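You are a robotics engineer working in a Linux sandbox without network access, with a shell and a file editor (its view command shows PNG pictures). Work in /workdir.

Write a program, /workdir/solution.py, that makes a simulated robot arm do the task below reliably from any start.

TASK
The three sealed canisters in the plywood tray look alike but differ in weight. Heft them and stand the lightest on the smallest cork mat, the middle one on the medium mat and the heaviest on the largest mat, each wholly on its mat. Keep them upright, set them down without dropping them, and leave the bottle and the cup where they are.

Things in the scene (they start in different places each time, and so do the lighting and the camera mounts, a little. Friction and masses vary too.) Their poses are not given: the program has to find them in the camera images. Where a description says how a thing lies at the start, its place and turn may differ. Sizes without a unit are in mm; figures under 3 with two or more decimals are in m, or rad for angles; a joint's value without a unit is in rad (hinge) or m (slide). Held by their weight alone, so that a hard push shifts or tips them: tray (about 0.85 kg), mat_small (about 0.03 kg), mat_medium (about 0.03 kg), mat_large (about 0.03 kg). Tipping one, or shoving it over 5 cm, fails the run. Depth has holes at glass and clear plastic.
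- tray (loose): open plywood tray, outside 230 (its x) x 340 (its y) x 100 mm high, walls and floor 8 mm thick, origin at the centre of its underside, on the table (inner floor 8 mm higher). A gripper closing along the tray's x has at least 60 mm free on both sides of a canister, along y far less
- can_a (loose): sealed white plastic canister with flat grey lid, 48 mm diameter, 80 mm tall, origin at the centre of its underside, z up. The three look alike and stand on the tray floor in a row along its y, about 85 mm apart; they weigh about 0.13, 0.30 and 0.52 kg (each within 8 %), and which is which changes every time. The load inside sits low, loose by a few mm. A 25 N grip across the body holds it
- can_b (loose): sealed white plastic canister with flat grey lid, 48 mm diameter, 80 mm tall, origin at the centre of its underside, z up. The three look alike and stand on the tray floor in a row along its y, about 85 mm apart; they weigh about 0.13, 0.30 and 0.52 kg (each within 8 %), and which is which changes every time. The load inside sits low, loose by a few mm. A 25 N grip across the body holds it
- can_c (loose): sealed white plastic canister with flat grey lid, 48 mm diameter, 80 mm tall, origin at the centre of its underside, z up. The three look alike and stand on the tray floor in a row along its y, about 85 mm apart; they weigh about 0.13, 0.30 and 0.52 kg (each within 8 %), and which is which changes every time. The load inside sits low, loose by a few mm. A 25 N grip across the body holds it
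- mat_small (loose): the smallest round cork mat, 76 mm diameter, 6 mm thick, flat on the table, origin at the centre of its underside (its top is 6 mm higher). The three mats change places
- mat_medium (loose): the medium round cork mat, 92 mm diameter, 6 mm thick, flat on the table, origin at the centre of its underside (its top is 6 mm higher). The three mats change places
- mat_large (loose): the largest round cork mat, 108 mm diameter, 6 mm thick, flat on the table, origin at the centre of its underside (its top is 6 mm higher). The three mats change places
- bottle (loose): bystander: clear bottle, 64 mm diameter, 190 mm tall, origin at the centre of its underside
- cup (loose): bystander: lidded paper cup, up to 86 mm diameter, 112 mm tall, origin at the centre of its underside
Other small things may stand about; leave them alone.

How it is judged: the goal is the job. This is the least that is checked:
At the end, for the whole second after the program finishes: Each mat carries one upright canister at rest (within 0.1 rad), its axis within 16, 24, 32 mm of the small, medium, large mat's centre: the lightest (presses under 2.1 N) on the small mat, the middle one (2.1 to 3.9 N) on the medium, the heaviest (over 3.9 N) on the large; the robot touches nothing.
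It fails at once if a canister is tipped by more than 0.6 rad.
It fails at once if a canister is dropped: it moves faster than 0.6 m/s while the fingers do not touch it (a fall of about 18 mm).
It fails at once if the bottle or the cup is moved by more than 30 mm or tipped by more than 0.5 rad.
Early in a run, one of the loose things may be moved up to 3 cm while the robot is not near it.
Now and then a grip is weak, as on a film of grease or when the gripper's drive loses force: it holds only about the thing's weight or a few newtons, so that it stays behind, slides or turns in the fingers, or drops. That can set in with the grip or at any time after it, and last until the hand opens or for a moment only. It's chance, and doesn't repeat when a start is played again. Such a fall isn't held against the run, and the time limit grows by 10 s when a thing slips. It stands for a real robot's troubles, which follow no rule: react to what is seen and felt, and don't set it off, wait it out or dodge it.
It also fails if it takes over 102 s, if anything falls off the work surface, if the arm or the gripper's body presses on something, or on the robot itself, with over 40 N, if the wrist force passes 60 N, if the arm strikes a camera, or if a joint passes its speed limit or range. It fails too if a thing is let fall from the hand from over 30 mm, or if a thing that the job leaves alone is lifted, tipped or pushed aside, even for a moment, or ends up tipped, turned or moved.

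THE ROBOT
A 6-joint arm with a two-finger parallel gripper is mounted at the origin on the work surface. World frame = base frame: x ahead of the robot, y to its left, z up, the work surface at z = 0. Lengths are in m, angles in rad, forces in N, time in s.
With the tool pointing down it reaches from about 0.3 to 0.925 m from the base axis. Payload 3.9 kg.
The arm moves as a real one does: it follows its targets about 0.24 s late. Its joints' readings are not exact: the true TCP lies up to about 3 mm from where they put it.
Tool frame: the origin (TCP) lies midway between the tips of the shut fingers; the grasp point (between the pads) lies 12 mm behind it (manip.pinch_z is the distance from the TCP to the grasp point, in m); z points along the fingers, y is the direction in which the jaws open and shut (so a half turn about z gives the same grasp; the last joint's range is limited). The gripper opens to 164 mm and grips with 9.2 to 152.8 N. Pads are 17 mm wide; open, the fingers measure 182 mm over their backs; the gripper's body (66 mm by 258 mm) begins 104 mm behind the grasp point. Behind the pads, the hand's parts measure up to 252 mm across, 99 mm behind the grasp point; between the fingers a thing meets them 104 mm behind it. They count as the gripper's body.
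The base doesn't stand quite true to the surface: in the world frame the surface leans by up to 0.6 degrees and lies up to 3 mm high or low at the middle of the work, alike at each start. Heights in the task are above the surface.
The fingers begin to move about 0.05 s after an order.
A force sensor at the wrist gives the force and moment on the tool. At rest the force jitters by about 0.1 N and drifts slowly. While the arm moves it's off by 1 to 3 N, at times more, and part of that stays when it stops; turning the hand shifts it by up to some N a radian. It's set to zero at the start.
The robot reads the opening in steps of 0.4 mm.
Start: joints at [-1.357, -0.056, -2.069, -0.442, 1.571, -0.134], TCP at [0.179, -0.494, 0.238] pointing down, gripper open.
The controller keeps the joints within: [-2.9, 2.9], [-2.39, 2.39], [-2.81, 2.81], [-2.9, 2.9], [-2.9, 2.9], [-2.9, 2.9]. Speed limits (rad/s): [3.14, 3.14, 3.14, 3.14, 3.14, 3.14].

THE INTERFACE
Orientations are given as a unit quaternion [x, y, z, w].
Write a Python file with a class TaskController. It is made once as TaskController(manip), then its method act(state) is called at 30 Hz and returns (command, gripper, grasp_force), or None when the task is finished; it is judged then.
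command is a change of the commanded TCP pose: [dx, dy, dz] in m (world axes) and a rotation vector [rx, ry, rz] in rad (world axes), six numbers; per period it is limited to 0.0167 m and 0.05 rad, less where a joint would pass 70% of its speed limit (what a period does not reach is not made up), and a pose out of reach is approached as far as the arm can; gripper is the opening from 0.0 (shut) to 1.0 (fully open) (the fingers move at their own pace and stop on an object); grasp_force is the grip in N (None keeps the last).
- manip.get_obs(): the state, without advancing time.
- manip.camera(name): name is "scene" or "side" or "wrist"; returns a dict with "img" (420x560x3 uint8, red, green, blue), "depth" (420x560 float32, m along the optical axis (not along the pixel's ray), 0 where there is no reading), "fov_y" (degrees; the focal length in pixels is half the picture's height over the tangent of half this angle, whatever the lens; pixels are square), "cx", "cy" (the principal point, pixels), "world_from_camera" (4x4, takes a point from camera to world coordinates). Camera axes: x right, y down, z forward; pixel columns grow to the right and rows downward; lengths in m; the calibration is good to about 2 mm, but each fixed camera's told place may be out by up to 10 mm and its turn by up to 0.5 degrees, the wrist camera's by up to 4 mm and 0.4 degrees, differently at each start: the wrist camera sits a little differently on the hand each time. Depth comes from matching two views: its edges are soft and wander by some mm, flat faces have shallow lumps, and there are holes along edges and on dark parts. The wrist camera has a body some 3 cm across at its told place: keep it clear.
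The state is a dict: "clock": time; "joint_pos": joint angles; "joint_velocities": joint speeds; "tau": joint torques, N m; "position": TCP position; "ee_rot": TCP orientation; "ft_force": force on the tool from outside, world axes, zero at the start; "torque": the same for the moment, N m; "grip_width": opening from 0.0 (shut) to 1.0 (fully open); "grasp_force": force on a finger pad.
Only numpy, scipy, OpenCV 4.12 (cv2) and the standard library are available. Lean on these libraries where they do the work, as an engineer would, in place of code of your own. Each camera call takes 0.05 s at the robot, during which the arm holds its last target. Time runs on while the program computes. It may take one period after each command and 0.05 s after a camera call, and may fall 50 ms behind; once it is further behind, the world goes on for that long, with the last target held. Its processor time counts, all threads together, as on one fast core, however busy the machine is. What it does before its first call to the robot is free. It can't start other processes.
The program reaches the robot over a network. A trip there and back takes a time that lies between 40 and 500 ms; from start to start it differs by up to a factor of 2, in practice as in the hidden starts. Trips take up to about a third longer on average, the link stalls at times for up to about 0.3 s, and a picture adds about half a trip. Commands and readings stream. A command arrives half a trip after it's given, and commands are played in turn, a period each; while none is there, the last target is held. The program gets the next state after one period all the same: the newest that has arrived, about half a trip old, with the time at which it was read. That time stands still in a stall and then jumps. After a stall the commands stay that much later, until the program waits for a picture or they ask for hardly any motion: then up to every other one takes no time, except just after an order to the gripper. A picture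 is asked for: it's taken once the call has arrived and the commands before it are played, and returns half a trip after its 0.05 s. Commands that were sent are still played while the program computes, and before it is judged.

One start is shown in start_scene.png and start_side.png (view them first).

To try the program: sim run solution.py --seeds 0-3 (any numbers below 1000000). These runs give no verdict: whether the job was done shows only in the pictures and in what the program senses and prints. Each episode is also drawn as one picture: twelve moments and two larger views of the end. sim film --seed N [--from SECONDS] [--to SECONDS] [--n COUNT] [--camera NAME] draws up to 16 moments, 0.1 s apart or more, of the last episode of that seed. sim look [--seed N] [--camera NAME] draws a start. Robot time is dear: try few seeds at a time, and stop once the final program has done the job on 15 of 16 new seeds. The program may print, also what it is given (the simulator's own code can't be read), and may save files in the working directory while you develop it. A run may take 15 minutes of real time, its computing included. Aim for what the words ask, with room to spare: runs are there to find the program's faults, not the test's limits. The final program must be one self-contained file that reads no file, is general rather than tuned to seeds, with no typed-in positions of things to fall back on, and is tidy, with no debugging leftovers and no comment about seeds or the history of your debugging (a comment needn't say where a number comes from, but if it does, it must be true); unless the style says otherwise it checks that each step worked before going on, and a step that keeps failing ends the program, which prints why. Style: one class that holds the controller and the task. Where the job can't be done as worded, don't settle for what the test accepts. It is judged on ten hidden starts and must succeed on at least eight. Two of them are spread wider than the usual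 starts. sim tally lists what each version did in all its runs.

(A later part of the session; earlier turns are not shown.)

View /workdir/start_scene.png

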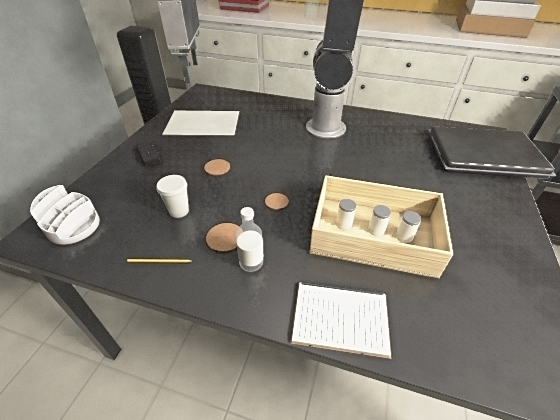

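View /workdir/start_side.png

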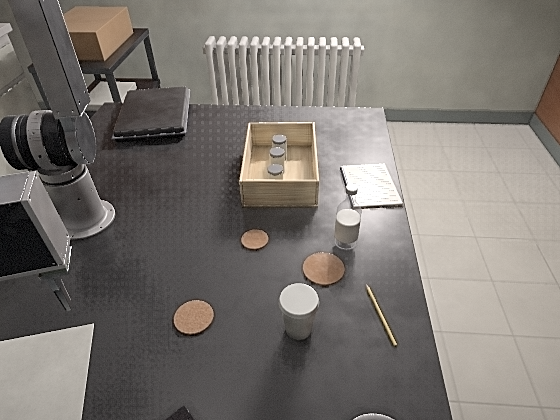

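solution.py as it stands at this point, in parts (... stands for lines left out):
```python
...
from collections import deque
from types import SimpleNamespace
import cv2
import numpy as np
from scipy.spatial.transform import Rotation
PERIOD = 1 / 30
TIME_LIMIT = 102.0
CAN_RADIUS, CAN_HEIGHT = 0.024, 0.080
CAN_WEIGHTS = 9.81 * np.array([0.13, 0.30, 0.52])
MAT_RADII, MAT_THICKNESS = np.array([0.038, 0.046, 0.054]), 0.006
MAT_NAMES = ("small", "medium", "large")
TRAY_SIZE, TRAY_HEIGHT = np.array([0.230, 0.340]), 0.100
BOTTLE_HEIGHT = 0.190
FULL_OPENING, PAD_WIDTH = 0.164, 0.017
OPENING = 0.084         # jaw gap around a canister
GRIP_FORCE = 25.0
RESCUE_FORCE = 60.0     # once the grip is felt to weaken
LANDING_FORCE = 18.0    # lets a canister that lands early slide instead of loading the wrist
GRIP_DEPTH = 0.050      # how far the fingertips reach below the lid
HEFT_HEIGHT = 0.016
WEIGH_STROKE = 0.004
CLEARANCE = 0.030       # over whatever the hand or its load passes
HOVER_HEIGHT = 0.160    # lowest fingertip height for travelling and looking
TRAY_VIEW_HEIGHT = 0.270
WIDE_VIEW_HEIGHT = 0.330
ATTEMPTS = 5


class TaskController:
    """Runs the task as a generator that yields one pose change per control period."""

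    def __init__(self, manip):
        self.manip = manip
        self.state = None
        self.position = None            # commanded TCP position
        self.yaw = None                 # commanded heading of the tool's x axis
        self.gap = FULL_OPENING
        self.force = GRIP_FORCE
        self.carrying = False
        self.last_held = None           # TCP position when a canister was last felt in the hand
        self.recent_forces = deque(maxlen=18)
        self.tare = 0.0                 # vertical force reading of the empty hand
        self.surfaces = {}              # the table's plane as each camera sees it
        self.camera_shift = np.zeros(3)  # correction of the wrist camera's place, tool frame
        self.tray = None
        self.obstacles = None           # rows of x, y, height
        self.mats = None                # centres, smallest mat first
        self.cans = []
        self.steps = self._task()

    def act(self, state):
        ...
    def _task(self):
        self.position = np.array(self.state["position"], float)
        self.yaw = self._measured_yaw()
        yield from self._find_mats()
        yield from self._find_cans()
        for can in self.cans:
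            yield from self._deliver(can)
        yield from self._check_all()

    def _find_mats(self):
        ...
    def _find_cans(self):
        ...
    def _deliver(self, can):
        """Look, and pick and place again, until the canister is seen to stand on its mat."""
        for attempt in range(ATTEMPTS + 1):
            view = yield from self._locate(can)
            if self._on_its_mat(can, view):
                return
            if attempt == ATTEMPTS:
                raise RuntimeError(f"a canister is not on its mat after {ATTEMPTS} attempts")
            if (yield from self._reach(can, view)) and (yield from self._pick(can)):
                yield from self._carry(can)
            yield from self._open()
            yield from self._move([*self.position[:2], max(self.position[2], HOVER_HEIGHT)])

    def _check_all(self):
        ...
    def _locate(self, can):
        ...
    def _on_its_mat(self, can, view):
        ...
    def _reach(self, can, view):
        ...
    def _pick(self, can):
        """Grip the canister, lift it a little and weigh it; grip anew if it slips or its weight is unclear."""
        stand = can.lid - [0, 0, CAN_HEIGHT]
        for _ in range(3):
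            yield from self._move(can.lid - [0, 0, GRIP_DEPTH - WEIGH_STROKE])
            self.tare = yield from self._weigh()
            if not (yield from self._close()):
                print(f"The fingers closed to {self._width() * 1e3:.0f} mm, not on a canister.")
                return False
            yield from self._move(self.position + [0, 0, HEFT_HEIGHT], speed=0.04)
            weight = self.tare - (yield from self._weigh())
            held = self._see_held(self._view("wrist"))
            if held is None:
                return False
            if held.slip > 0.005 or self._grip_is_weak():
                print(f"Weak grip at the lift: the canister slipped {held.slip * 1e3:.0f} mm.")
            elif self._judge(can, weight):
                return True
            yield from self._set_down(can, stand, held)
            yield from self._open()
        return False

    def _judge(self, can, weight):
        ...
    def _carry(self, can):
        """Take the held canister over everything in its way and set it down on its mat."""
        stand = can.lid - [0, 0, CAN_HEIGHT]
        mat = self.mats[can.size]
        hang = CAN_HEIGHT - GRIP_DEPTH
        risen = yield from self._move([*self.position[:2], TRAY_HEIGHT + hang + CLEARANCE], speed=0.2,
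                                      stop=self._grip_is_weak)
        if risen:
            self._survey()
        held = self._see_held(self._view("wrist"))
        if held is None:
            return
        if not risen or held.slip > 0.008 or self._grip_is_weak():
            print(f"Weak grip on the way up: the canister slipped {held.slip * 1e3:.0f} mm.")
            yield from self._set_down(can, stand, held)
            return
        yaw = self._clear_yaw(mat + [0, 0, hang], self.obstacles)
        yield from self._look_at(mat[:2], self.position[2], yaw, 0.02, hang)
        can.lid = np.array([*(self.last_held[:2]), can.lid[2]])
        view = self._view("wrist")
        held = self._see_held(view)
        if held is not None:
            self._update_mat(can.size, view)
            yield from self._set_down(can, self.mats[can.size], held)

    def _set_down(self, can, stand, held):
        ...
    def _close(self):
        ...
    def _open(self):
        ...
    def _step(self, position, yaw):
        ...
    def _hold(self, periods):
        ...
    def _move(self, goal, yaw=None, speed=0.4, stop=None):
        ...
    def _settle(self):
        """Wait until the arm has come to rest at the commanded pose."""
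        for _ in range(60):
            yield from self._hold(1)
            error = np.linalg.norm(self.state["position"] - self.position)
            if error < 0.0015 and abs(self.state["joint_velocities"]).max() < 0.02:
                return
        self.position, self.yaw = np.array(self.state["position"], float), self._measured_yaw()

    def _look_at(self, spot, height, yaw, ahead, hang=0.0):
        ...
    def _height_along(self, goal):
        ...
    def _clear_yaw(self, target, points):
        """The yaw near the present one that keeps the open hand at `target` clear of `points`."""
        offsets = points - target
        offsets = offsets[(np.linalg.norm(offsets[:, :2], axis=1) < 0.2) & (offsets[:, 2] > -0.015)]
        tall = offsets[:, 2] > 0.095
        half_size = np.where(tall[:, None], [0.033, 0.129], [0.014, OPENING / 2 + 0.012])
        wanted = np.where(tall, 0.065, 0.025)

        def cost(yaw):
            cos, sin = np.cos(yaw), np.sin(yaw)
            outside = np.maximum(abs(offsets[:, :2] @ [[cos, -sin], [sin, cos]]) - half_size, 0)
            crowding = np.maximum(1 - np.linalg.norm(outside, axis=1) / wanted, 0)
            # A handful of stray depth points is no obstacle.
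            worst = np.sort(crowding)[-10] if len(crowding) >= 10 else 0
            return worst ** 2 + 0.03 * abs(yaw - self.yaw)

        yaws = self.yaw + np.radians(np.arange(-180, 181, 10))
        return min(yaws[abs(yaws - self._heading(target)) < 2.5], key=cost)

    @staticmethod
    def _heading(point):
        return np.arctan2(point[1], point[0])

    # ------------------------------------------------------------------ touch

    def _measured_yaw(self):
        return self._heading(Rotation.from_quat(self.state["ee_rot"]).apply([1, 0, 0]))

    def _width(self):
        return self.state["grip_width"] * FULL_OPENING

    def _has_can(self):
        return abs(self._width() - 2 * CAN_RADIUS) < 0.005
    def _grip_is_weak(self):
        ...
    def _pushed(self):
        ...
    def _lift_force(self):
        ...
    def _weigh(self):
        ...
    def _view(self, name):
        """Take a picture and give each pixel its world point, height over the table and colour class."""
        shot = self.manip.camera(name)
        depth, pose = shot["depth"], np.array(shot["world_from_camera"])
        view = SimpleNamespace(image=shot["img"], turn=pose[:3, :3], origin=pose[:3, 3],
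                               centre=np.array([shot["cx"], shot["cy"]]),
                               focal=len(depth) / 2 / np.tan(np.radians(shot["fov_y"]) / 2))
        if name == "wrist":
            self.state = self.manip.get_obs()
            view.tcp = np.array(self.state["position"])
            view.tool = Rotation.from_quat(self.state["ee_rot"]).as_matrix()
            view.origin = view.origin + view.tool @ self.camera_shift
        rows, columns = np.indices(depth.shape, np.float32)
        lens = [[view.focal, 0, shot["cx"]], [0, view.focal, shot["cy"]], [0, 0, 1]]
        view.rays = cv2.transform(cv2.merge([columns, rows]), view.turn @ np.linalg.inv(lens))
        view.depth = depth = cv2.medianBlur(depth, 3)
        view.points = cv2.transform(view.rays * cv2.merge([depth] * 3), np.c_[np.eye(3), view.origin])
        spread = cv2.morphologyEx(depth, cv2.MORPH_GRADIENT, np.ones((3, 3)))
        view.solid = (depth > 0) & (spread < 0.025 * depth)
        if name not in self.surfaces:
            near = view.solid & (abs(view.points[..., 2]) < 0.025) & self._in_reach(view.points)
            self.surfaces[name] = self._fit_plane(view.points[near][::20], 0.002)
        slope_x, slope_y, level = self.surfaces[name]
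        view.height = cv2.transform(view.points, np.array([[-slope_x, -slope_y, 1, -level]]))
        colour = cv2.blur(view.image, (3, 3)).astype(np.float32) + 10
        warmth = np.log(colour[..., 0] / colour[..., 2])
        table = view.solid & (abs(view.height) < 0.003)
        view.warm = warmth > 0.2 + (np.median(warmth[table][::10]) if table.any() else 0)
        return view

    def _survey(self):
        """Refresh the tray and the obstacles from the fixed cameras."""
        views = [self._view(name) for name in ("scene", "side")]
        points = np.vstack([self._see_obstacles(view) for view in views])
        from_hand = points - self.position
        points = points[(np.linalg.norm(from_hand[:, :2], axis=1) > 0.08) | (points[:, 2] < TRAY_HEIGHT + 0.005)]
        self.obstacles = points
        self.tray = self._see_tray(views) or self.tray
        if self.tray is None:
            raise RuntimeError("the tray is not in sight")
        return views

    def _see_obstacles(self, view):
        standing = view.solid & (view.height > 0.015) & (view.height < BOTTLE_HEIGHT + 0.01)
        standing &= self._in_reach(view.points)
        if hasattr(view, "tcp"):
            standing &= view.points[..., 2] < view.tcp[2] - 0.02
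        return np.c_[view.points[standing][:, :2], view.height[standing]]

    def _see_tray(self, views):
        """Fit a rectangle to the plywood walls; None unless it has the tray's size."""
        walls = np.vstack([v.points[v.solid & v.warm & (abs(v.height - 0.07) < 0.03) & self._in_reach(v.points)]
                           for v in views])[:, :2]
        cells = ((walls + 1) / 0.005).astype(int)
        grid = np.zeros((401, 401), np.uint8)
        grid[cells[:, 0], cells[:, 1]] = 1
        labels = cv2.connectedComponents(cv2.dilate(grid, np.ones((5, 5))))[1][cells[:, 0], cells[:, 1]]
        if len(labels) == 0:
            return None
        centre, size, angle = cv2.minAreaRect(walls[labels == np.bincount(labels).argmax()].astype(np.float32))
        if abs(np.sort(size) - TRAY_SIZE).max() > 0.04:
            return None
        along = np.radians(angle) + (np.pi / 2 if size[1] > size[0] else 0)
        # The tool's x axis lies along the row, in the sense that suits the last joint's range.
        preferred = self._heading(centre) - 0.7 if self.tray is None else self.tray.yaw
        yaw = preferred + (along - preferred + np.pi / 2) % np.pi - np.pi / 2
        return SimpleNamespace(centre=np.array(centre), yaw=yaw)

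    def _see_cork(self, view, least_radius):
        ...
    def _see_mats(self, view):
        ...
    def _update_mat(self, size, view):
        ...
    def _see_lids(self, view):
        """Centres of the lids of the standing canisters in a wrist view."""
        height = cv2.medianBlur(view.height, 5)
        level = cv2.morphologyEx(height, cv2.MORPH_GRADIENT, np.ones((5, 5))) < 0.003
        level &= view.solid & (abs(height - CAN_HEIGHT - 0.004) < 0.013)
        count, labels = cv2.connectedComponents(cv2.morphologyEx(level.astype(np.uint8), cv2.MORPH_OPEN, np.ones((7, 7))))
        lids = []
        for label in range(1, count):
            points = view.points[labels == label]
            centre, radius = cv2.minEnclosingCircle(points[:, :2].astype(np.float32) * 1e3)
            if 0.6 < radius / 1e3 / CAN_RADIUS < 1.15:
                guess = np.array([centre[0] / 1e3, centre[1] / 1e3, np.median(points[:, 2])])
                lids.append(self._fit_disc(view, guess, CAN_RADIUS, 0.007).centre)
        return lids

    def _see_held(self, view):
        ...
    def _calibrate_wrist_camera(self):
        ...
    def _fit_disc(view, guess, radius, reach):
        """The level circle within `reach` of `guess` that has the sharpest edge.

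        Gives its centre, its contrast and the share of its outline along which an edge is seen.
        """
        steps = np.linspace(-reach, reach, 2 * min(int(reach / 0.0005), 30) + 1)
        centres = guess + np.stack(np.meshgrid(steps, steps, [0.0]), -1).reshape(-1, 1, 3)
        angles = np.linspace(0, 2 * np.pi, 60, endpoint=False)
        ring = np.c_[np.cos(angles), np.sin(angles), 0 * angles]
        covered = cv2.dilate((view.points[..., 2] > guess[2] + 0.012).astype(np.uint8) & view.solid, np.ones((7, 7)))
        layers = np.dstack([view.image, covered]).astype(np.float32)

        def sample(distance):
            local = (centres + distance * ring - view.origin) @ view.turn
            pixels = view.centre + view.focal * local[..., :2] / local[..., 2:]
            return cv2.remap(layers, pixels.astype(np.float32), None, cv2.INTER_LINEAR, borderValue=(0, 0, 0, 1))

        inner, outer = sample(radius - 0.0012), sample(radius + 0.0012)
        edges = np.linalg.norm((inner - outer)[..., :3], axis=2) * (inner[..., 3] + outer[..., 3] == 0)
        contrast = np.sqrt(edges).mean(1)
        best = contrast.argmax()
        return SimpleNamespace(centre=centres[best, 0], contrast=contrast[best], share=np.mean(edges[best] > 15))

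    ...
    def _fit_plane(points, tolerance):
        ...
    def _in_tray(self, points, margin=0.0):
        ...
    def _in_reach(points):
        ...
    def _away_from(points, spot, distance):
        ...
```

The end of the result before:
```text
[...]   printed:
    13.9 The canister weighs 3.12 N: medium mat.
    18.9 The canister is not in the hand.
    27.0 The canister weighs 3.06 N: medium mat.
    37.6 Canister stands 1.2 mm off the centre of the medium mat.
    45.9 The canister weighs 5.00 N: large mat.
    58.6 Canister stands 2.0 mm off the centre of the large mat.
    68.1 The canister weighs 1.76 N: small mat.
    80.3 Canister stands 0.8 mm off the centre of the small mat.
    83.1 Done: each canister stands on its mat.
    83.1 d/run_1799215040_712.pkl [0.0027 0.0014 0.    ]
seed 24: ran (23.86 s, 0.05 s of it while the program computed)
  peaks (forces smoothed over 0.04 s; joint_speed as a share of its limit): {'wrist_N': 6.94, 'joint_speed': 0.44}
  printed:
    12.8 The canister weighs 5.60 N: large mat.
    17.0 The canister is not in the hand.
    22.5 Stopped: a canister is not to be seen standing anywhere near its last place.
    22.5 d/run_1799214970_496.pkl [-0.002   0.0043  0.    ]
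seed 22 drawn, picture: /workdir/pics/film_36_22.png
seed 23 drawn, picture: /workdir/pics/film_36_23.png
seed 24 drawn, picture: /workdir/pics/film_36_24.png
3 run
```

```bash
cd /workdir; sim film --seed 22 --from 16.2 --to 19 --n 12 --camera side; sim film --seed 24 --from 14.8 --to 17.6 --n 12 --camera side; ls -t pics | head -2
```

View /workdir/pics/film_36_22.png

View /workdir/pics/film_36_24.png

```text
picture: /workdir/pics/part_0_22.png
picture: /workdir/pics/part_1_24.png
part_1_24.png
part_0_22.png
```

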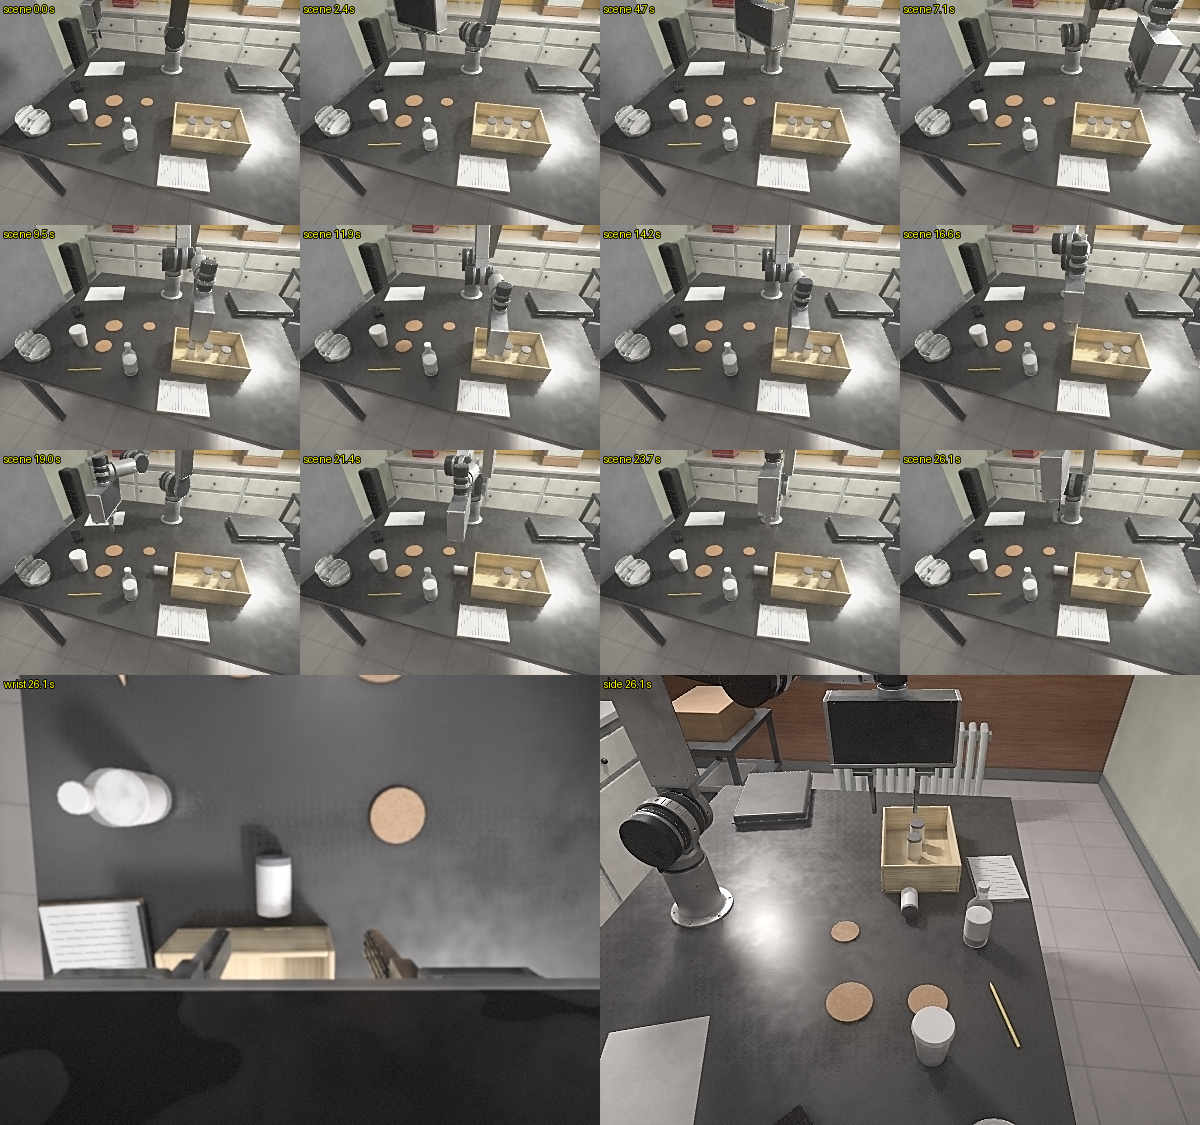

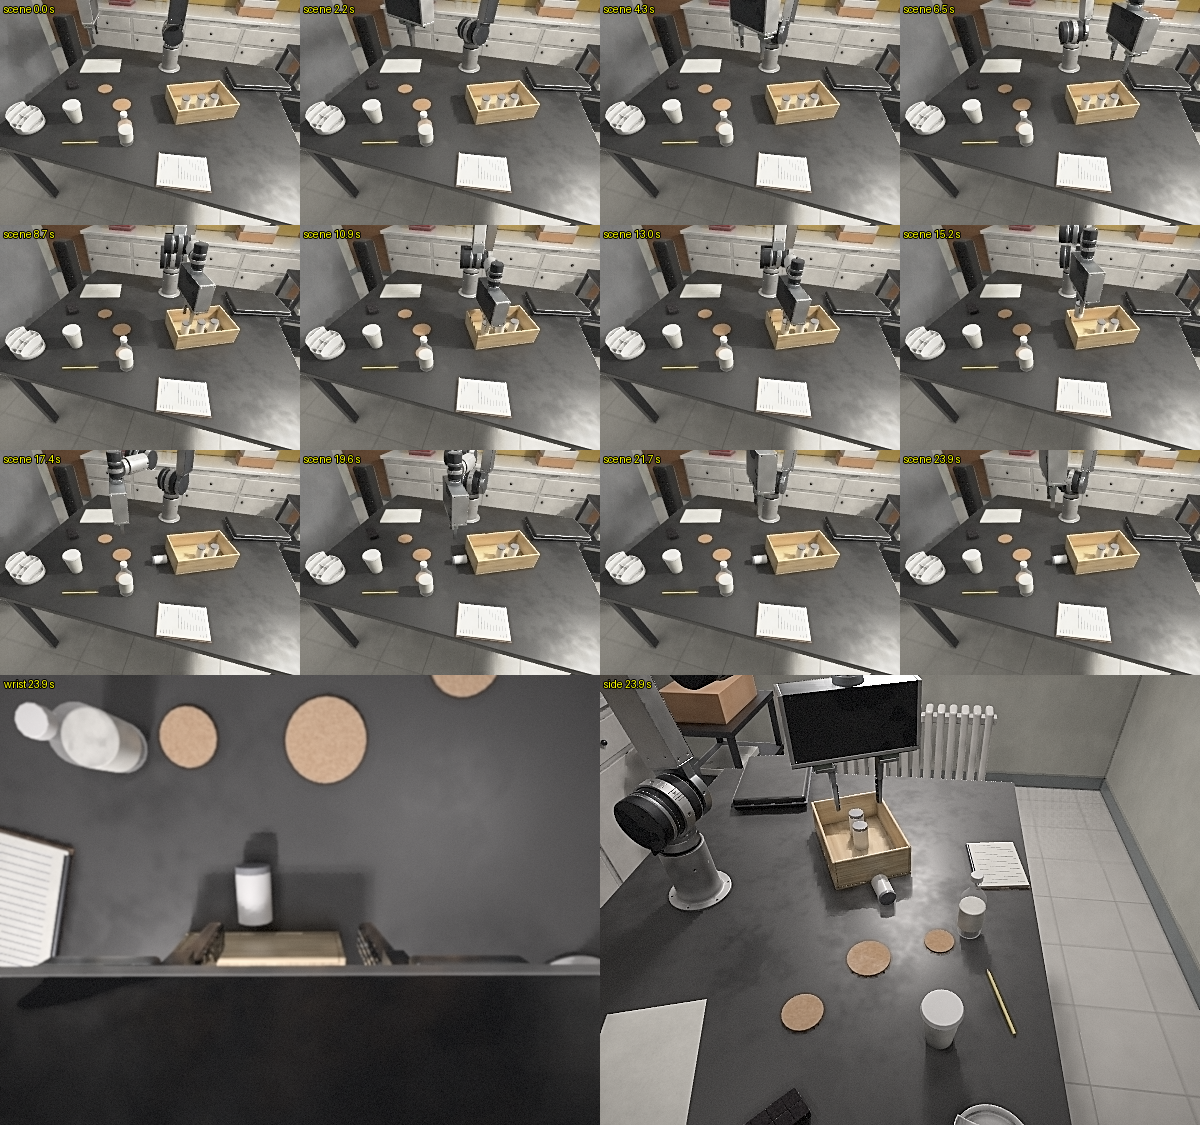

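```bash
cd /workdir; python3 - <<'E'
s=open('solution.py').read()
def rep(a,b):
    global s
    assert s.count(a)==1,a
    s=s.replace(a,b)
def between(a,b,new):
    global s
    i=s.index(a);j=s.index(b,i);s=s[:i]+new+s[j:]
between('''        if name == "wrist":''',"        rows, columns",'''        if name == "wrist":
            self.state = self.manip.get_obs()
            if self.camera_from_tool is None:
                self.camera_from_tool = np.linalg.inv(pose) @ self._measured_pose()
            # The hand's pose comes from the picture's, so that both belong to the same instant.
            hand = pose @ self.camera_from_tool
            view.tool, view.tcp = hand[:3, :3], hand[:3, 3]
            view.origin = view.origin + view.tool @ self.camera_shift
''')
rep('''pose[:3, 3],
                               centre''','''pose[:3, 3], tcp=None,
                               centre''')
rep('if hasattr(view, "tcp"):','if view.tcp is not None:')
rep('''    def _measured_yaw(self):
        return self._heading(Rotation.from_quat(self.state["ee_rot"]).apply([1, 0, 0]))
''','''    def _measured_pose(self):
        pose = np.eye(4)
        pose[:3, :3] = Rotation.from_quat(self.state["ee_rot"]).as_matrix()
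        pose[:3, 3] = self.state["position"]
        return pose

    def _adopt_measured_pose(self):
        pose = self._measured_pose()
        self.position, self.yaw = pose[:3, 3], self._heading(pose[:, 0])
''')
rep('''        self.position = np.array(self.state["position"], float)
        self.yaw = self._measured_yaw()
''','''        self._adopt_measured_pose()
''')
rep('''        self.position, self.yaw = np.array(self.state["position"], float), self._measured_yaw()
''','''        self._adopt_measured_pose()
''')
between("        self.position = None ","        self.steps =",'''        self.position = None                # commanded TCP position
        self.yaw = None                     # commanded heading of the tool's x axis
        self.gap = FULL_OPENING
        self.force = GRIP_FORCE
        self.carrying = False
        self.last_held = None               # TCP position when a canister was last felt in the hand
        self.recent_forces = deque(maxlen=18)
        self.tare = 0.0                     # vertical force reading of the empty hand
        self.surfaces = {}                  # the table's plane as each camera sees it
        self.camera_from_tool = None        # the wrist camera's mount, as told
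        self.camera_shift = np.zeros(3)     # correction of its place, in the tool frame
        self.tray = None
        self.obstacles = None               # rows of x, y, height
        self.mats = None                    # centres of the mats' tops, smallest mat first
        self.cans = []
''')
rep("ATTEMPTS = 5","ATTEMPTS = 4")
rep("        for _ in range(3):\n","        for _ in range(ATTEMPTS):\n")
rep('''            yield from self._open()
        return False
''','''            yield from self._open()
        raise RuntimeError(f"no firm grip with a clear weight in {ATTEMPTS} attempts")
''')
rep('''        from_hand = points - self.position
        points = points[(np.linalg.norm(from_hand[:, :2], axis=1) > 0.08) | (points[:, 2] < TRAY_HEIGHT + 0.005)]
        self.obstacles = points
''','''        near_hand = np.linalg.norm(points[:, :2] - self.position[:2], axis=1) < 0.07
        self.obstacles = points[~(near_hand & (points[:, 2] > TRAY_HEIGHT + 0.005))]
''')
rep('''        walls = np.vstack([v.points[v.solid & v.warm & (abs(v.height - 0.07) < 0.03) & self._in_reach(v.points)]
                           for v in views])[:, :2]
''','''        walls = np.vstack([view.points[view.solid & view.warm & (abs(view.height - 0.07) < 0.03)]
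                           for view in views])
        walls = walls[self._in_reach(walls), :2]
''')
rep('''        count, labels = cv2.connectedComponents(cv2.morphologyEx(level.astype(np.uint8), cv2.MORPH_OPEN, np.ones((7, 7))))
''','''        level = cv2.morphologyEx(level.astype(np.uint8), cv2.MORPH_OPEN, np.ones((7, 7)))
        count, labels = cv2.connectedComponents(level)
''')
rep('''        covered = cv2.dilate((view.points[..., 2] > guess[2] + 0.012).astype(np.uint8) & view.solid, np.ones((7, 7)))
''','''        covered = view.solid & (view.points[..., 2] > guess[2] + 0.012)
        covered = cv2.dilate(covered.astype(np.uint8), np.ones((7, 7)))
''')
rep("        can.lid = np.array([*(self.last_held[:2]), can.lid[2]])\n","        can.lid = np.array([*self.last_held[:2], can.lid[2]])   # where to search, should it have fallen\n")
rep('''        half_size = np.where''','''        # Tall things face the hand's body, with extra room as only the bottle's narrow cap has depth;
        # low things face just the fingers.
        half_size = np.where''')
rep('''        """Wait until the arm has come to rest at the commanded pose."""''','''        """Wait until the arm rests at the commanded pose; if it never does, carry on from where it is."""''')
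open('solution.py','w').write(s)
E
cat solution.py; awk 'length>115' solution.py
```

```text
"""Heft three look-alike canisters and stand each on the cork mat that matches its weight.

The fixed cameras give the layout and the obstacles, the wrist camera the exact places, and the
wrist force sensor the weights and the touch-down. Lengths are in m, forces in N, angles in rad.
"""
from collections import deque
from types import SimpleNamespace

import cv2
import numpy as np
from scipy.spatial.transform import Rotation

PERIOD = 1 / 30
TIME_LIMIT = 102.0

CAN_RADIUS, CAN_HEIGHT = 0.024, 0.080
CAN_WEIGHTS = 9.81 * np.array([0.13, 0.30, 0.52])
MAT_RADII, MAT_THICKNESS = np.array([0.038, 0.046, 0.054]), 0.006
MAT_NAMES = ("small", "medium", "large")
TRAY_SIZE, TRAY_HEIGHT = np.array([0.230, 0.340]), 0.100
BOTTLE_HEIGHT = 0.190

FULL_OPENING, PAD_WIDTH = 0.164, 0.017
OPENING = 0.084         # jaw gap around a canister
GRIP_FORCE = 25.0
RESCUE_FORCE = 60.0     # once the grip is felt to weaken
LANDING_FORCE = 18.0    # lets a canister that lands early slide instead of loading the wrist
GRIP_DEPTH = 0.050      # how far the fingertips reach below the lid
HEFT_HEIGHT = 0.016
WEIGH_STROKE = 0.004
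CLEARANCE = 0.030       # over whatever the hand or its load passes
HOVER_HEIGHT = 0.160    # lowest fingertip height for travelling and looking
TRAY_VIEW_HEIGHT = 0.270
WIDE_VIEW_HEIGHT = 0.330
ATTEMPTS = 4


class TaskController:
    """Runs the task as a generator that yields one pose change per control period."""

    def __init__(self, manip):
        self.manip = manip
        self.state = None
        self.position = None                # commanded TCP position
        self.yaw = None                     # commanded heading of the tool's x axis
        self.gap = FULL_OPENING
        self.force = GRIP_FORCE
        self.carrying = False
        self.last_held = None               # TCP position when a canister was last felt in the hand
        self.recent_forces = deque(maxlen=18)
        self.tare = 0.0                     # vertical force reading of the empty hand
        self.surfaces = {}                  # the table's plane as each camera sees it
        self.camera_from_tool = None        # the wrist camera's mount, as told
        self.camera_shift = np.zeros(3)     # correction of its place, in the tool frame
        self.tray = None
        self.obstacles = None               # rows of x, y, height
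        self.mats = None                    # centres of the mats' tops, smallest mat first
        self.cans = []
        self.steps = self._task()

    def act(self, state):
        self.state = state
        self.recent_forces.append(self._lift_force())
        if self._has_can():
            self.last_held = np.array(state["position"])
        if self.carrying and self._grip_is_weak():
            self.force = RESCUE_FORCE
        try:
            change = next(self.steps)
            return change, self.gap / FULL_OPENING, self.force
        except StopIteration:
            print("Done: each canister stands on its mat.")
        except RuntimeError as reason:
            print(f"Stopped: {reason}.")
        return None

    # ------------------------------------------------------------------ task

    def _task(self):
        self._adopt_measured_pose()
        yield from self._find_mats()
        yield from self._find_cans()
        for can in self.cans:
            yield from self._deliver(can)
        yield from self._check_all()

    def _find_mats(self):
        """Find the mats roughly from afar, then measure them from above."""
        self.gap = 0.0
        spots = np.array([mat[:2] for view in self._survey() for mat in self._see_cork(view, 0.012)])
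        if not len(spots):
            raise RuntimeError("no mat in sight")
        found = {}
        for turn, spot in enumerate([(spots.min(0) + spots.max(0)) / 2, *spots]):
            if turn and any(np.linalg.norm(spot - c[:2]) < 0.03 for c in found.values()):
                continue
            yield from self._look_at(spot, WIDE_VIEW_HEIGHT, self._heading(spot), 0.07)
            if turn == 0:
                self._calibrate_wrist_camera()
            found = self._see_mats(self._view("wrist")) | found
            if len(found) == len(MAT_RADII):
                self.mats = [found[size] for size in sorted(found)]
                return
        raise RuntimeError("could not tell the three mats apart")

    def _find_cans(self):
        """Find the canisters in the tray and order them, those nearest the mats first."""
        self.gap = FULL_OPENING
        for ahead in (0.06, 0.09, 0.03):
            yield from self._look_at(self.tray.centre, TRAY_VIEW_HEIGHT, self.tray.yaw, ahead)
            lids = [lid for lid in self._see_lids(self._view("wrist")) if self._in_tray(lid, 0.02)]
            if len(lids) == len(CAN_WEIGHTS):
                lids.sort(key=lambda lid: np.linalg.norm(lid - np.mean(self.mats, 0)))
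                self.cans = [SimpleNamespace(lid=lid, weighings=[], size=None) for lid in lids]
                return
            self._survey()
        raise RuntimeError(f"saw {len(lids)} canisters in the tray, not three")

    def _deliver(self, can):
        """Look, and pick and place again, until the canister is seen to stand on its mat."""
        for attempt in range(ATTEMPTS + 1):
            view = yield from self._locate(can)
            if self._on_its_mat(can, view):
                return
            if attempt == ATTEMPTS:
                raise RuntimeError(f"a canister is not on its mat after {ATTEMPTS} attempts")
            if (yield from self._reach(can, view)) and (yield from self._pick(can)):
                yield from self._carry(can)
            yield from self._open()
            yield from self._move([*self.position[:2], max(self.position[2], HOVER_HEIGHT)])

    def _check_all(self):
        """Time permitting, look over the mats once more and return to any canister that is not in place."""
        if self.state["clock"] > TIME_LIMIT - 15:
            return
        spot = np.mean(self.mats, 0)[:2]
        yield from self._look_at(spot, WIDE_VIEW_HEIGHT, self._heading(spot), 0.07)
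        lids = self._see_lids(self._view("wrist"))
        for can in self.cans:
            if not any(np.linalg.norm(lid - can.lid) < 0.007 for lid in lids):
                yield from self._deliver(can)

    def _locate(self, can):
        """Hover over the canister and update its place; return the view that shows it."""
        self.gap = OPENING
        for height, ahead in ((HOVER_HEIGHT, 0.015), (TRAY_VIEW_HEIGHT, 0.06), (WIDE_VIEW_HEIGHT, 0.0)):
            yaw = self.tray.yaw if self._in_tray(can.lid) else self.yaw
            yield from self._look_at(can.lid[:2], height, yaw, ahead)
            view = self._view("wrist")
            others = [other.lid for other in self.cans if other is not can]
            lids = [lid for lid in self._see_lids(view)
                    if all(np.linalg.norm(lid - other) > 0.04 for other in others)]
            if lids:
                can.lid = min(lids, key=lambda lid: np.linalg.norm(lid - can.lid))
                return view
        raise RuntimeError("a canister is not to be seen standing anywhere near its last place")

    def _on_its_mat(self, can, view):
        if can.size is None or np.linalg.norm((can.lid - self.mats[can.size])[:2]) > 0.05:
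            return False
        self._update_mat(can.size, view)
        offset = np.linalg.norm((can.lid - self.mats[can.size])[:2])
        print(f"Canister stands {offset * 1e3:.1f} mm off the centre of the {MAT_NAMES[can.size]} mat.")
        return offset < MAT_RADII[can.size] - CAN_RADIUS - 0.005

    def _reach(self, can, view):
        """Lower the open fingers around the canister."""
        points = np.vstack([self._away_from(self.obstacles, can.lid, 0.048),
                            self._away_from(self._see_obstacles(view), can.lid, 0.033)])
        target = can.lid - [0, 0, GRIP_DEPTH - WEIGH_STROKE]
        yield from self._move([*target[:2], self.position[2]], self._clear_yaw(target, points))
        if (yield from self._move(target, speed=0.2, stop=self._pushed)):
            return True
        print("The fingers met something on the way down.")
        return False

    def _pick(self, can):
        """Grip the canister, lift it a little and weigh it; grip anew if it slips or its weight is unclear."""
        stand = can.lid - [0, 0, CAN_HEIGHT]
        for _ in range(ATTEMPTS):
            yield from self._move(can.lid - [0, 0, GRIP_DEPTH - WEIGH_STROKE])
            self.tare = yield from self._weigh()
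            if not (yield from self._close()):
                print(f"The fingers closed to {self._width() * 1e3:.0f} mm, not on a canister.")
                return False
            yield from self._move(self.position + [0, 0, HEFT_HEIGHT], speed=0.04)
            weight = self.tare - (yield from self._weigh())
            held = self._see_held(self._view("wrist"))
            if held is None:
                return False
            if held.slip > 0.005 or self._grip_is_weak():
                print(f"Weak grip at the lift: the canister slipped {held.slip * 1e3:.0f} mm.")
            elif self._judge(can, weight):
                return True
            yield from self._set_down(can, stand, held)
            yield from self._open()
        raise RuntimeError(f"no firm grip with a clear weight in {ATTEMPTS} attempts")

    def _judge(self, can, weight):
        """Add a weighing and choose the canister's mat; False while that is in doubt."""
        can.weighings.append(weight)
        weight = np.median(can.weighings)
        size = int(np.argmin(abs(CAN_WEIGHTS - weight)))
        if abs(weight - CAN_WEIGHTS[size]) > 0.08 * CAN_WEIGHTS[size] + 0.5:
            print(f"{weight:.2f} N fits none of the weights.")
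        elif any(other.size == size for other in self.cans if other is not can):
            print(f"{weight:.2f} N is the weight of a canister already placed.")
        else:
            print(f"The canister weighs {weight:.2f} N: {MAT_NAMES[size]} mat.")
            can.size = size
            return True
        return False

    def _carry(self, can):
        """Take the held canister over everything in its way and set it down on its mat."""
        stand = can.lid - [0, 0, CAN_HEIGHT]
        mat = self.mats[can.size]
        hang = CAN_HEIGHT - GRIP_DEPTH
        risen = yield from self._move([*self.position[:2], TRAY_HEIGHT + hang + CLEARANCE], speed=0.2,
                                      stop=self._grip_is_weak)
        if risen:
            self._survey()
        held = self._see_held(self._view("wrist"))
        if held is None:
            return
        if not risen or held.slip > 0.008 or self._grip_is_weak():
            print(f"Weak grip on the way up: the canister slipped {held.slip * 1e3:.0f} mm.")
            yield from self._set_down(can, stand, held)
            return
        yaw = self._clear_yaw(mat + [0, 0, hang], self.obstacles)
        yield from self._look_at(mat[:2], self.position[2], yaw, 0.02, hang)
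        can.lid = np.array([*self.last_held[:2], can.lid[2]])   # where to search, should it have fallen
        view = self._view("wrist")
        held = self._see_held(view)
        if held is not None:
            self._update_mat(can.size, view)
            yield from self._set_down(can, self.mats[can.size], held)

    def _set_down(self, can, stand, held):
        """Lower the held canister until the surface at `stand` takes its weight, and let go."""
        can.lid = stand + [0, 0, CAN_HEIGHT]
        yield from self._move([*(stand - held.foot)[:2], self.position[2]])
        if self.position[2] + held.foot[2] - stand[2] > 0.025:
            yield from self._move(stand - held.foot + [0, 0, 0.016], speed=0.2, stop=self._pushed)
            yield from self._settle()
            held = self._see_held(self._view("wrist"))
            if held is None:
                return
        self.carrying, self.force = False, LANDING_FORCE
        touch = stand[2] - held.foot[2]
        if self.position[2] > touch + 0.0015:
            yield from self._move([*self.position[:2], touch + 0.0015], speed=0.04, stop=self._pushed)
        while self._has_can() and not self._pushed():
            load = self.tare - self._lift_force()
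            if load < -0.4 and self.state["position"][2] < touch + 0.003:
                break
            if self.position[2] < touch - 0.006:
                if load > CAN_WEIGHTS[0] / 2:
                    raise RuntimeError("felt no surface under the canister")
                break
            yield from self._step(self.position - [0, 0, 0.003 * PERIOD], self.yaw)
        # The arm lags its target, so take back what it has still to descend.
        self.gap = OPENING
        yield from self._step(np.array([*self.position[:2], self.state["position"][2]]), self.yaw)

    def _close(self):
        """Close the fingers; True if they stop on a canister."""
        self.gap, self.force = 0.0, GRIP_FORCE
        for _ in range(36):
            yield from self._hold(1)
            if not self._grip_is_weak() or self._width() < CAN_RADIUS:
                break
        self.carrying = self._has_can()
        return self.carrying

    def _open(self):
        self.carrying, self.gap, self.force = False, OPENING, GRIP_FORCE
        for _ in range(60):
            yield from self._hold(1)
            if self._width() > OPENING - 0.02:
                return
        raise RuntimeError("the fingers do not open")

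    # ------------------------------------------------------------------ motion

    def _step(self, position, yaw):
        change = np.array([*(position - self.position), 0.0, 0.0, yaw - self.yaw])
        self.position, self.yaw = position, yaw
        yield change

    def _hold(self, periods):
        for _ in range(periods):
            yield np.zeros(6)

    def _move(self, goal, yaw=None, speed=0.4, stop=None):
        """Move in a straight line, easing in and out; halt and return False once `stop()` is true."""
        start, start_yaw = self.position, self.yaw
        way = np.asarray(goal, float) - start
        turn = 0.0 if yaw is None else yaw - start_yaw
        length = np.linalg.norm(way)
        duration = np.pi / 2 * max(length / speed, abs(turn) / 1.1, np.sqrt(2 * length / 1.2))
        periods = int(np.ceil(duration / PERIOD))
        for period in range(1, periods + 1):
            share = (1 - np.cos(np.pi * period / periods)) / 2
            yield from self._step(start + share * way, start_yaw + share * turn)
            if stop and stop():
                return False
        return True

    def _settle(self):
        """Wait until the arm rests at the commanded pose; if it never does, carry on from where it is."""
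        for _ in range(60):
            yield from self._hold(1)
            error = np.linalg.norm(self.state["position"] - self.position)
            if error < 0.0015 and abs(self.state["joint_velocities"]).max() < 0.02:
                return
        self._adopt_measured_pose()

    def _look_at(self, spot, height, yaw, ahead, hang=0.0):
        """Travel to where `spot` lies `ahead` of the fingers, on the camera's side.

        The way leads over all obstacles, also for a load that hangs `hang` below the fingertips.
        """
        goal = spot - ahead * np.array([np.cos(yaw), np.sin(yaw)])
        safe = self._height_along(goal) + hang + CLEARANCE
        if self.position[2] < safe - 0.005:
            yield from self._move([*self.position[:2], safe], speed=0.2)
        yield from self._move([*goal, max(height, safe)], yaw, speed=0.3 if hang else 0.4)
        yield from self._settle()

    def _height_along(self, goal):
        """Height of the tallest thing near the straight way from the hand to `goal`."""
        start, way = self.position[:2], goal[:2] - self.position[:2]
        offsets = self.obstacles[:, :2] - start
        share = np.clip(offsets @ way / (way @ way + 1e-9), 0, 1)
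        near = np.linalg.norm(offsets - share[:, None] * way, axis=1) < 0.065
        return self.obstacles[near, 2].max(initial=TRAY_HEIGHT)

    def _clear_yaw(self, target, points):
        """The yaw near the present one that keeps the open hand at `target` clear of `points`."""
        offsets = points - target
        offsets = offsets[(np.linalg.norm(offsets[:, :2], axis=1) < 0.2) & (offsets[:, 2] > -0.015)]
        tall = offsets[:, 2] > 0.095
        # Tall things face the hand's body, with extra room as only the bottle's narrow cap has depth;
        # low things face just the fingers.
        half_size = np.where(tall[:, None], [0.033, 0.129], [0.014, OPENING / 2 + 0.012])
        wanted = np.where(tall, 0.065, 0.025)

        def cost(yaw):
            cos, sin = np.cos(yaw), np.sin(yaw)
            outside = np.maximum(abs(offsets[:, :2] @ [[cos, -sin], [sin, cos]]) - half_size, 0)
            crowding = np.maximum(1 - np.linalg.norm(outside, axis=1) / wanted, 0)
            # A handful of stray depth points is no obstacle.
            worst = np.sort(crowding)[-10] if len(crowding) >= 10 else 0
            return worst ** 2 + 0.03 * abs(yaw - self.yaw)

        yaws = self.yaw + np.radians(np.arange(-180, 181, 10))
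        return min(yaws[abs(yaws - self._heading(target)) < 2.5], key=cost)

    @staticmethod
    def _heading(point):
        return np.arctan2(point[1], point[0])

    # ------------------------------------------------------------------ touch

    def _measured_pose(self):
        pose = np.eye(4)
        pose[:3, :3] = Rotation.from_quat(self.state["ee_rot"]).as_matrix()
        pose[:3, 3] = self.state["position"]
        return pose

    def _adopt_measured_pose(self):
        pose = self._measured_pose()
        self.position, self.yaw = pose[:3, 3], self._heading(pose[:, 0])

    def _width(self):
        return self.state["grip_width"] * FULL_OPENING

    def _has_can(self):
        return abs(self._width() - 2 * CAN_RADIUS) < 0.005

    def _grip_is_weak(self):
        return self.state["grasp_force"] < 0.85 * self.force

    def _pushed(self):
        return self._lift_force() > self.tare + 8.0

    def _lift_force(self):
        return self.state["ft_force"][2]

    def _weigh(self):
        """Mean vertical force after a short, slow descent.

        The sensor's offset depends on which way the arm last moved, so every weighing ends alike.
        """
        yield from self._move(self.position - [0, 0, WEIGH_STROKE], speed=0.006)
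        yield from self._hold(6)
        yield from self._settle()
        return np.mean(self.recent_forces)

    # ------------------------------------------------------------------ sight

    def _view(self, name):
        """Take a picture and give each pixel its world point, height over the table and colour class."""
        shot = self.manip.camera(name)
        depth, pose = shot["depth"], np.array(shot["world_from_camera"])
        view = SimpleNamespace(image=shot["img"], turn=pose[:3, :3], origin=pose[:3, 3], tcp=None,
                               centre=np.array([shot["cx"], shot["cy"]]),
                               focal=len(depth) / 2 / np.tan(np.radians(shot["fov_y"]) / 2))
        if name == "wrist":
            self.state = self.manip.get_obs()
            if self.camera_from_tool is None:
                self.camera_from_tool = np.linalg.inv(pose) @ self._measured_pose()
            # The hand's pose comes from the picture's, so that both belong to the same instant.
            hand = pose @ self.camera_from_tool
            view.tool, view.tcp = hand[:3, :3], hand[:3, 3]
            view.origin = view.origin + view.tool @ self.camera_shift
        rows, columns = np.indices(depth.shape, np.float32)
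        lens = [[view.focal, 0, shot["cx"]], [0, view.focal, shot["cy"]], [0, 0, 1]]
        view.rays = cv2.transform(cv2.merge([columns, rows]), view.turn @ np.linalg.inv(lens))
        view.depth = depth = cv2.medianBlur(depth, 3)
        view.points = cv2.transform(view.rays * cv2.merge([depth] * 3), np.c_[np.eye(3), view.origin])
        spread = cv2.morphologyEx(depth, cv2.MORPH_GRADIENT, np.ones((3, 3)))
        view.solid = (depth > 0) & (spread < 0.025 * depth)
        if name not in self.surfaces:
            near = view.solid & (abs(view.points[..., 2]) < 0.025) & self._in_reach(view.points)
            self.surfaces[name] = self._fit_plane(view.points[near][::20], 0.002)
        slope_x, slope_y, level = self.surfaces[name]
        view.height = cv2.transform(view.points, np.array([[-slope_x, -slope_y, 1, -level]]))
        colour = cv2.blur(view.image, (3, 3)).astype(np.float32) + 10
        warmth = np.log(colour[..., 0] / colour[..., 2])
        table = view.solid & (abs(view.height) < 0.003)
        view.warm = warmth > 0.2 + (np.median(warmth[table][::10]) if table.any() else 0)
        return view

    def _survey(self):
        """Refresh the tray and the obstacles from the fixed cameras."""
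        views = [self._view(name) for name in ("scene", "side")]
        points = np.vstack([self._see_obstacles(view) for view in views])
        near_hand = np.linalg.norm(points[:, :2] - self.position[:2], axis=1) < 0.07
        self.obstacles = points[~(near_hand & (points[:, 2] > TRAY_HEIGHT + 0.005))]
        self.tray = self._see_tray(views) or self.tray
        if self.tray is None:
            raise RuntimeError("the tray is not in sight")
        return views

    def _see_obstacles(self, view):
        standing = view.solid & (view.height > 0.015) & (view.height < BOTTLE_HEIGHT + 0.01)
        standing &= self._in_reach(view.points)
        if view.tcp is not None:
            standing &= view.points[..., 2] < view.tcp[2] - 0.02
        return np.c_[view.points[standing][:, :2], view.height[standing]]

    def _see_tray(self, views):
        """Fit a rectangle to the plywood walls; None unless it has the tray's size."""
        walls = np.vstack([view.points[view.solid & view.warm & (abs(view.height - 0.07) < 0.03)]
                           for view in views])
        walls = walls[self._in_reach(walls), :2]
        cells = ((walls + 1) / 0.005).astype(int)
        grid = np.zeros((401, 401), np.uint8)
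        grid[cells[:, 0], cells[:, 1]] = 1
        labels = cv2.connectedComponents(cv2.dilate(grid, np.ones((5, 5))))[1][cells[:, 0], cells[:, 1]]
        if len(labels) == 0:
            return None
        centre, size, angle = cv2.minAreaRect(walls[labels == np.bincount(labels).argmax()].astype(np.float32))
        if abs(np.sort(size) - TRAY_SIZE).max() > 0.04:
            return None
        along = np.radians(angle) + (np.pi / 2 if size[1] > size[0] else 0)
        # The tool's x axis lies along the row, in the sense that suits the last joint's range.
        preferred = self._heading(centre) - 0.7 if self.tray is None else self.tray.yaw
        yaw = preferred + (along - preferred + np.pi / 2) % np.pi - np.pi / 2
        return SimpleNamespace(centre=np.array(centre), yaw=yaw)

    def _see_cork(self, view, least_radius):
        """Rough centres of the flat cork patches that have room for a disc of `least_radius`."""
        flat = view.warm & (abs(view.height - MAT_THICKNESS) < 0.012) & self._in_reach(view.points)
        flat &= ~self._in_tray(view.points, 0.003)
        closed = cv2.morphologyEx(flat.astype(np.uint8), cv2.MORPH_CLOSE, np.ones((5, 5)))
        room = cv2.distanceTransform(closed, cv2.DIST_L2, 5) * view.depth / view.focal
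        count, labels = cv2.connectedComponents((room > least_radius).astype(np.uint8))
        cores = [view.points[flat & (labels == label)] for label in range(1, count)]
        return [np.median(core, axis=0).astype(float) for core in cores if len(core) > 3]

    def _see_mats(self, view):
        """Centres of the mats that a wrist view shows whole, by size."""
        mats = {}
        for guess in self._see_cork(view, 0.028):
            discs = [self._fit_disc(view, guess, radius, 0.005) for radius in MAT_RADII]
            size = int(np.argmax([disc.contrast for disc in discs]))
            if discs[size].share > 0.65:
                mats[size] = discs[size].centre
        return mats

    def _update_mat(self, size, view):
        """Measure a mat again in a view in which a canister may hide part of it."""
        centre = self._fit_disc(view, self.mats[size], MAT_RADII[size], 0.036).centre
        top = view.solid & view.warm & (abs(view.points[..., 2] - centre[2]) < 0.008)
        top &= np.linalg.norm(view.points[..., :2] - centre[:2], axis=2) < MAT_RADII[size] - 0.004
        if top.sum() > 100:
            self.mats[size] = np.array([*centre[:2], np.median(view.points[top][:, 2])])

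    def _see_lids(self, view):
        """Centres of the lids of the standing canisters in a wrist view."""
        height = cv2.medianBlur(view.height, 5)
        level = cv2.morphologyEx(height, cv2.MORPH_GRADIENT, np.ones((5, 5))) < 0.003
        level &= view.solid & (abs(height - CAN_HEIGHT - 0.004) < 0.013)
        level = cv2.morphologyEx(level.astype(np.uint8), cv2.MORPH_OPEN, np.ones((7, 7)))
        count, labels = cv2.connectedComponents(level)
        lids = []
        for label in range(1, count):
            points = view.points[labels == label]
            centre, radius = cv2.minEnclosingCircle(points[:, :2].astype(np.float32) * 1e3)
            if 0.6 < radius / 1e3 / CAN_RADIUS < 1.15:
                guess = np.array([centre[0] / 1e3, centre[1] / 1e3, np.median(points[:, 2])])
                lids.append(self._fit_disc(view, guess, CAN_RADIUS, 0.007).centre)
        return lids

    def _see_held(self, view):
        """How the canister sits in the hand, from its lid; None if the hand is empty."""
        points = view.points[view.solid] - view.tcp
        points = points[(np.linalg.norm(points[:, :2], axis=1) < 0.018) & (abs(points[:, 2] - 0.03) < 0.04)]
        if not self._has_can() or len(points) < 100:
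            print("The canister is not in the hand.")
            return None
        plane = self._fit_plane(points, 0.001)
        depth = plane[2]
        axis = np.array([-plane[0], -plane[1], 1]) / np.linalg.norm([*plane[:2], 1])
        # A canister that has turned is taken to pivot in the middle of its length between the pads.
        foot = [0, 0, depth / 2] - (CAN_HEIGHT - depth / 2) * axis
        foot[2] -= CAN_RADIUS * np.linalg.norm(axis[:2])
        return SimpleNamespace(foot=foot, slip=GRIP_DEPTH - depth)

    def _calibrate_wrist_camera(self):
        """Correct the camera's told place by where it sees the front face of the shut fingers."""
        view = self._view("wrist")
        points = (view.points[view.solid] - view.tcp) @ view.tool
        face = points[(abs(points[:, :2]).max(1) < 0.02) & (abs(points[:, 2] + 0.03) < 0.02)]
        if len(face) < 50:
            raise RuntimeError("the wrist camera does not see the fingers")
        self.camera_shift = np.array([PAD_WIDTH / 2 - np.median(face[:, 0]), -np.median(face[:, 1]), 0])

    @staticmethod
    def _fit_disc(view, guess, radius, reach):
        """The level circle within `reach` of `guess` that has the sharpest edge.

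        Gives its centre, its contrast and the share of its outline along which an edge is seen.
        """
        steps = np.linspace(-reach, reach, 2 * min(int(reach / 0.0005), 30) + 1)
        centres = guess + np.stack(np.meshgrid(steps, steps, [0.0]), -1).reshape(-1, 1, 3)
        angles = np.linspace(0, 2 * np.pi, 60, endpoint=False)
        ring = np.c_[np.cos(angles), np.sin(angles), 0 * angles]
        covered = view.solid & (view.points[..., 2] > guess[2] + 0.012)
        covered = cv2.dilate(covered.astype(np.uint8), np.ones((7, 7)))
        layers = np.dstack([view.image, covered]).astype(np.float32)

        def sample(distance):
            local = (centres + distance * ring - view.origin) @ view.turn
            pixels = view.centre + view.focal * local[..., :2] / local[..., 2:]
            return cv2.remap(layers, pixels.astype(np.float32), None, cv2.INTER_LINEAR, borderValue=(0, 0, 0, 1))

        inner, outer = sample(radius - 0.0012), sample(radius + 0.0012)
        edges = np.linalg.norm((inner - outer)[..., :3], axis=2) * (inner[..., 3] + outer[..., 3] == 0)
        contrast = np.sqrt(edges).mean(1)
        best = contrast.argmax()
        return SimpleNamespace(centre=centres[best, 0], contrast=contrast[best], share=np.mean(edges[best] > 15))

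    @staticmethod
    def _fit_plane(points, tolerance):
        """Coefficients of z = a x + b y + c, fitted with little weight on points beyond `tolerance`."""
        basis = np.c_[points[:, :2], np.ones(len(points))]
        plane = np.array([0, 0, np.median(points[:, 2])])
        for _ in range(10):
            weights = 1 / (1 + ((basis @ plane - points[:, 2]) / tolerance) ** 2)
            plane = np.linalg.lstsq(basis * weights[:, None], points[:, 2] * weights, rcond=None)[0]
        return plane

    def _in_tray(self, points, margin=0.0):
        cos, sin = np.cos(self.tray.yaw), np.sin(self.tray.yaw)
        local = (points[..., :2] - self.tray.centre) @ [[-sin, cos], [cos, sin]]
        return (abs(local) < TRAY_SIZE / 2 + margin).all(-1)

    @staticmethod
    def _in_reach(points):
        distance = np.hypot(points[..., 0], points[..., 1])
        return (distance > 0.22) & (distance < 1.0) & (points[..., 0] > 0.1)

    @staticmethod
    def _away_from(points, spot, distance):
        return points[np.linalg.norm(points[:, :2] - spot[:2], axis=1) > distance]
```

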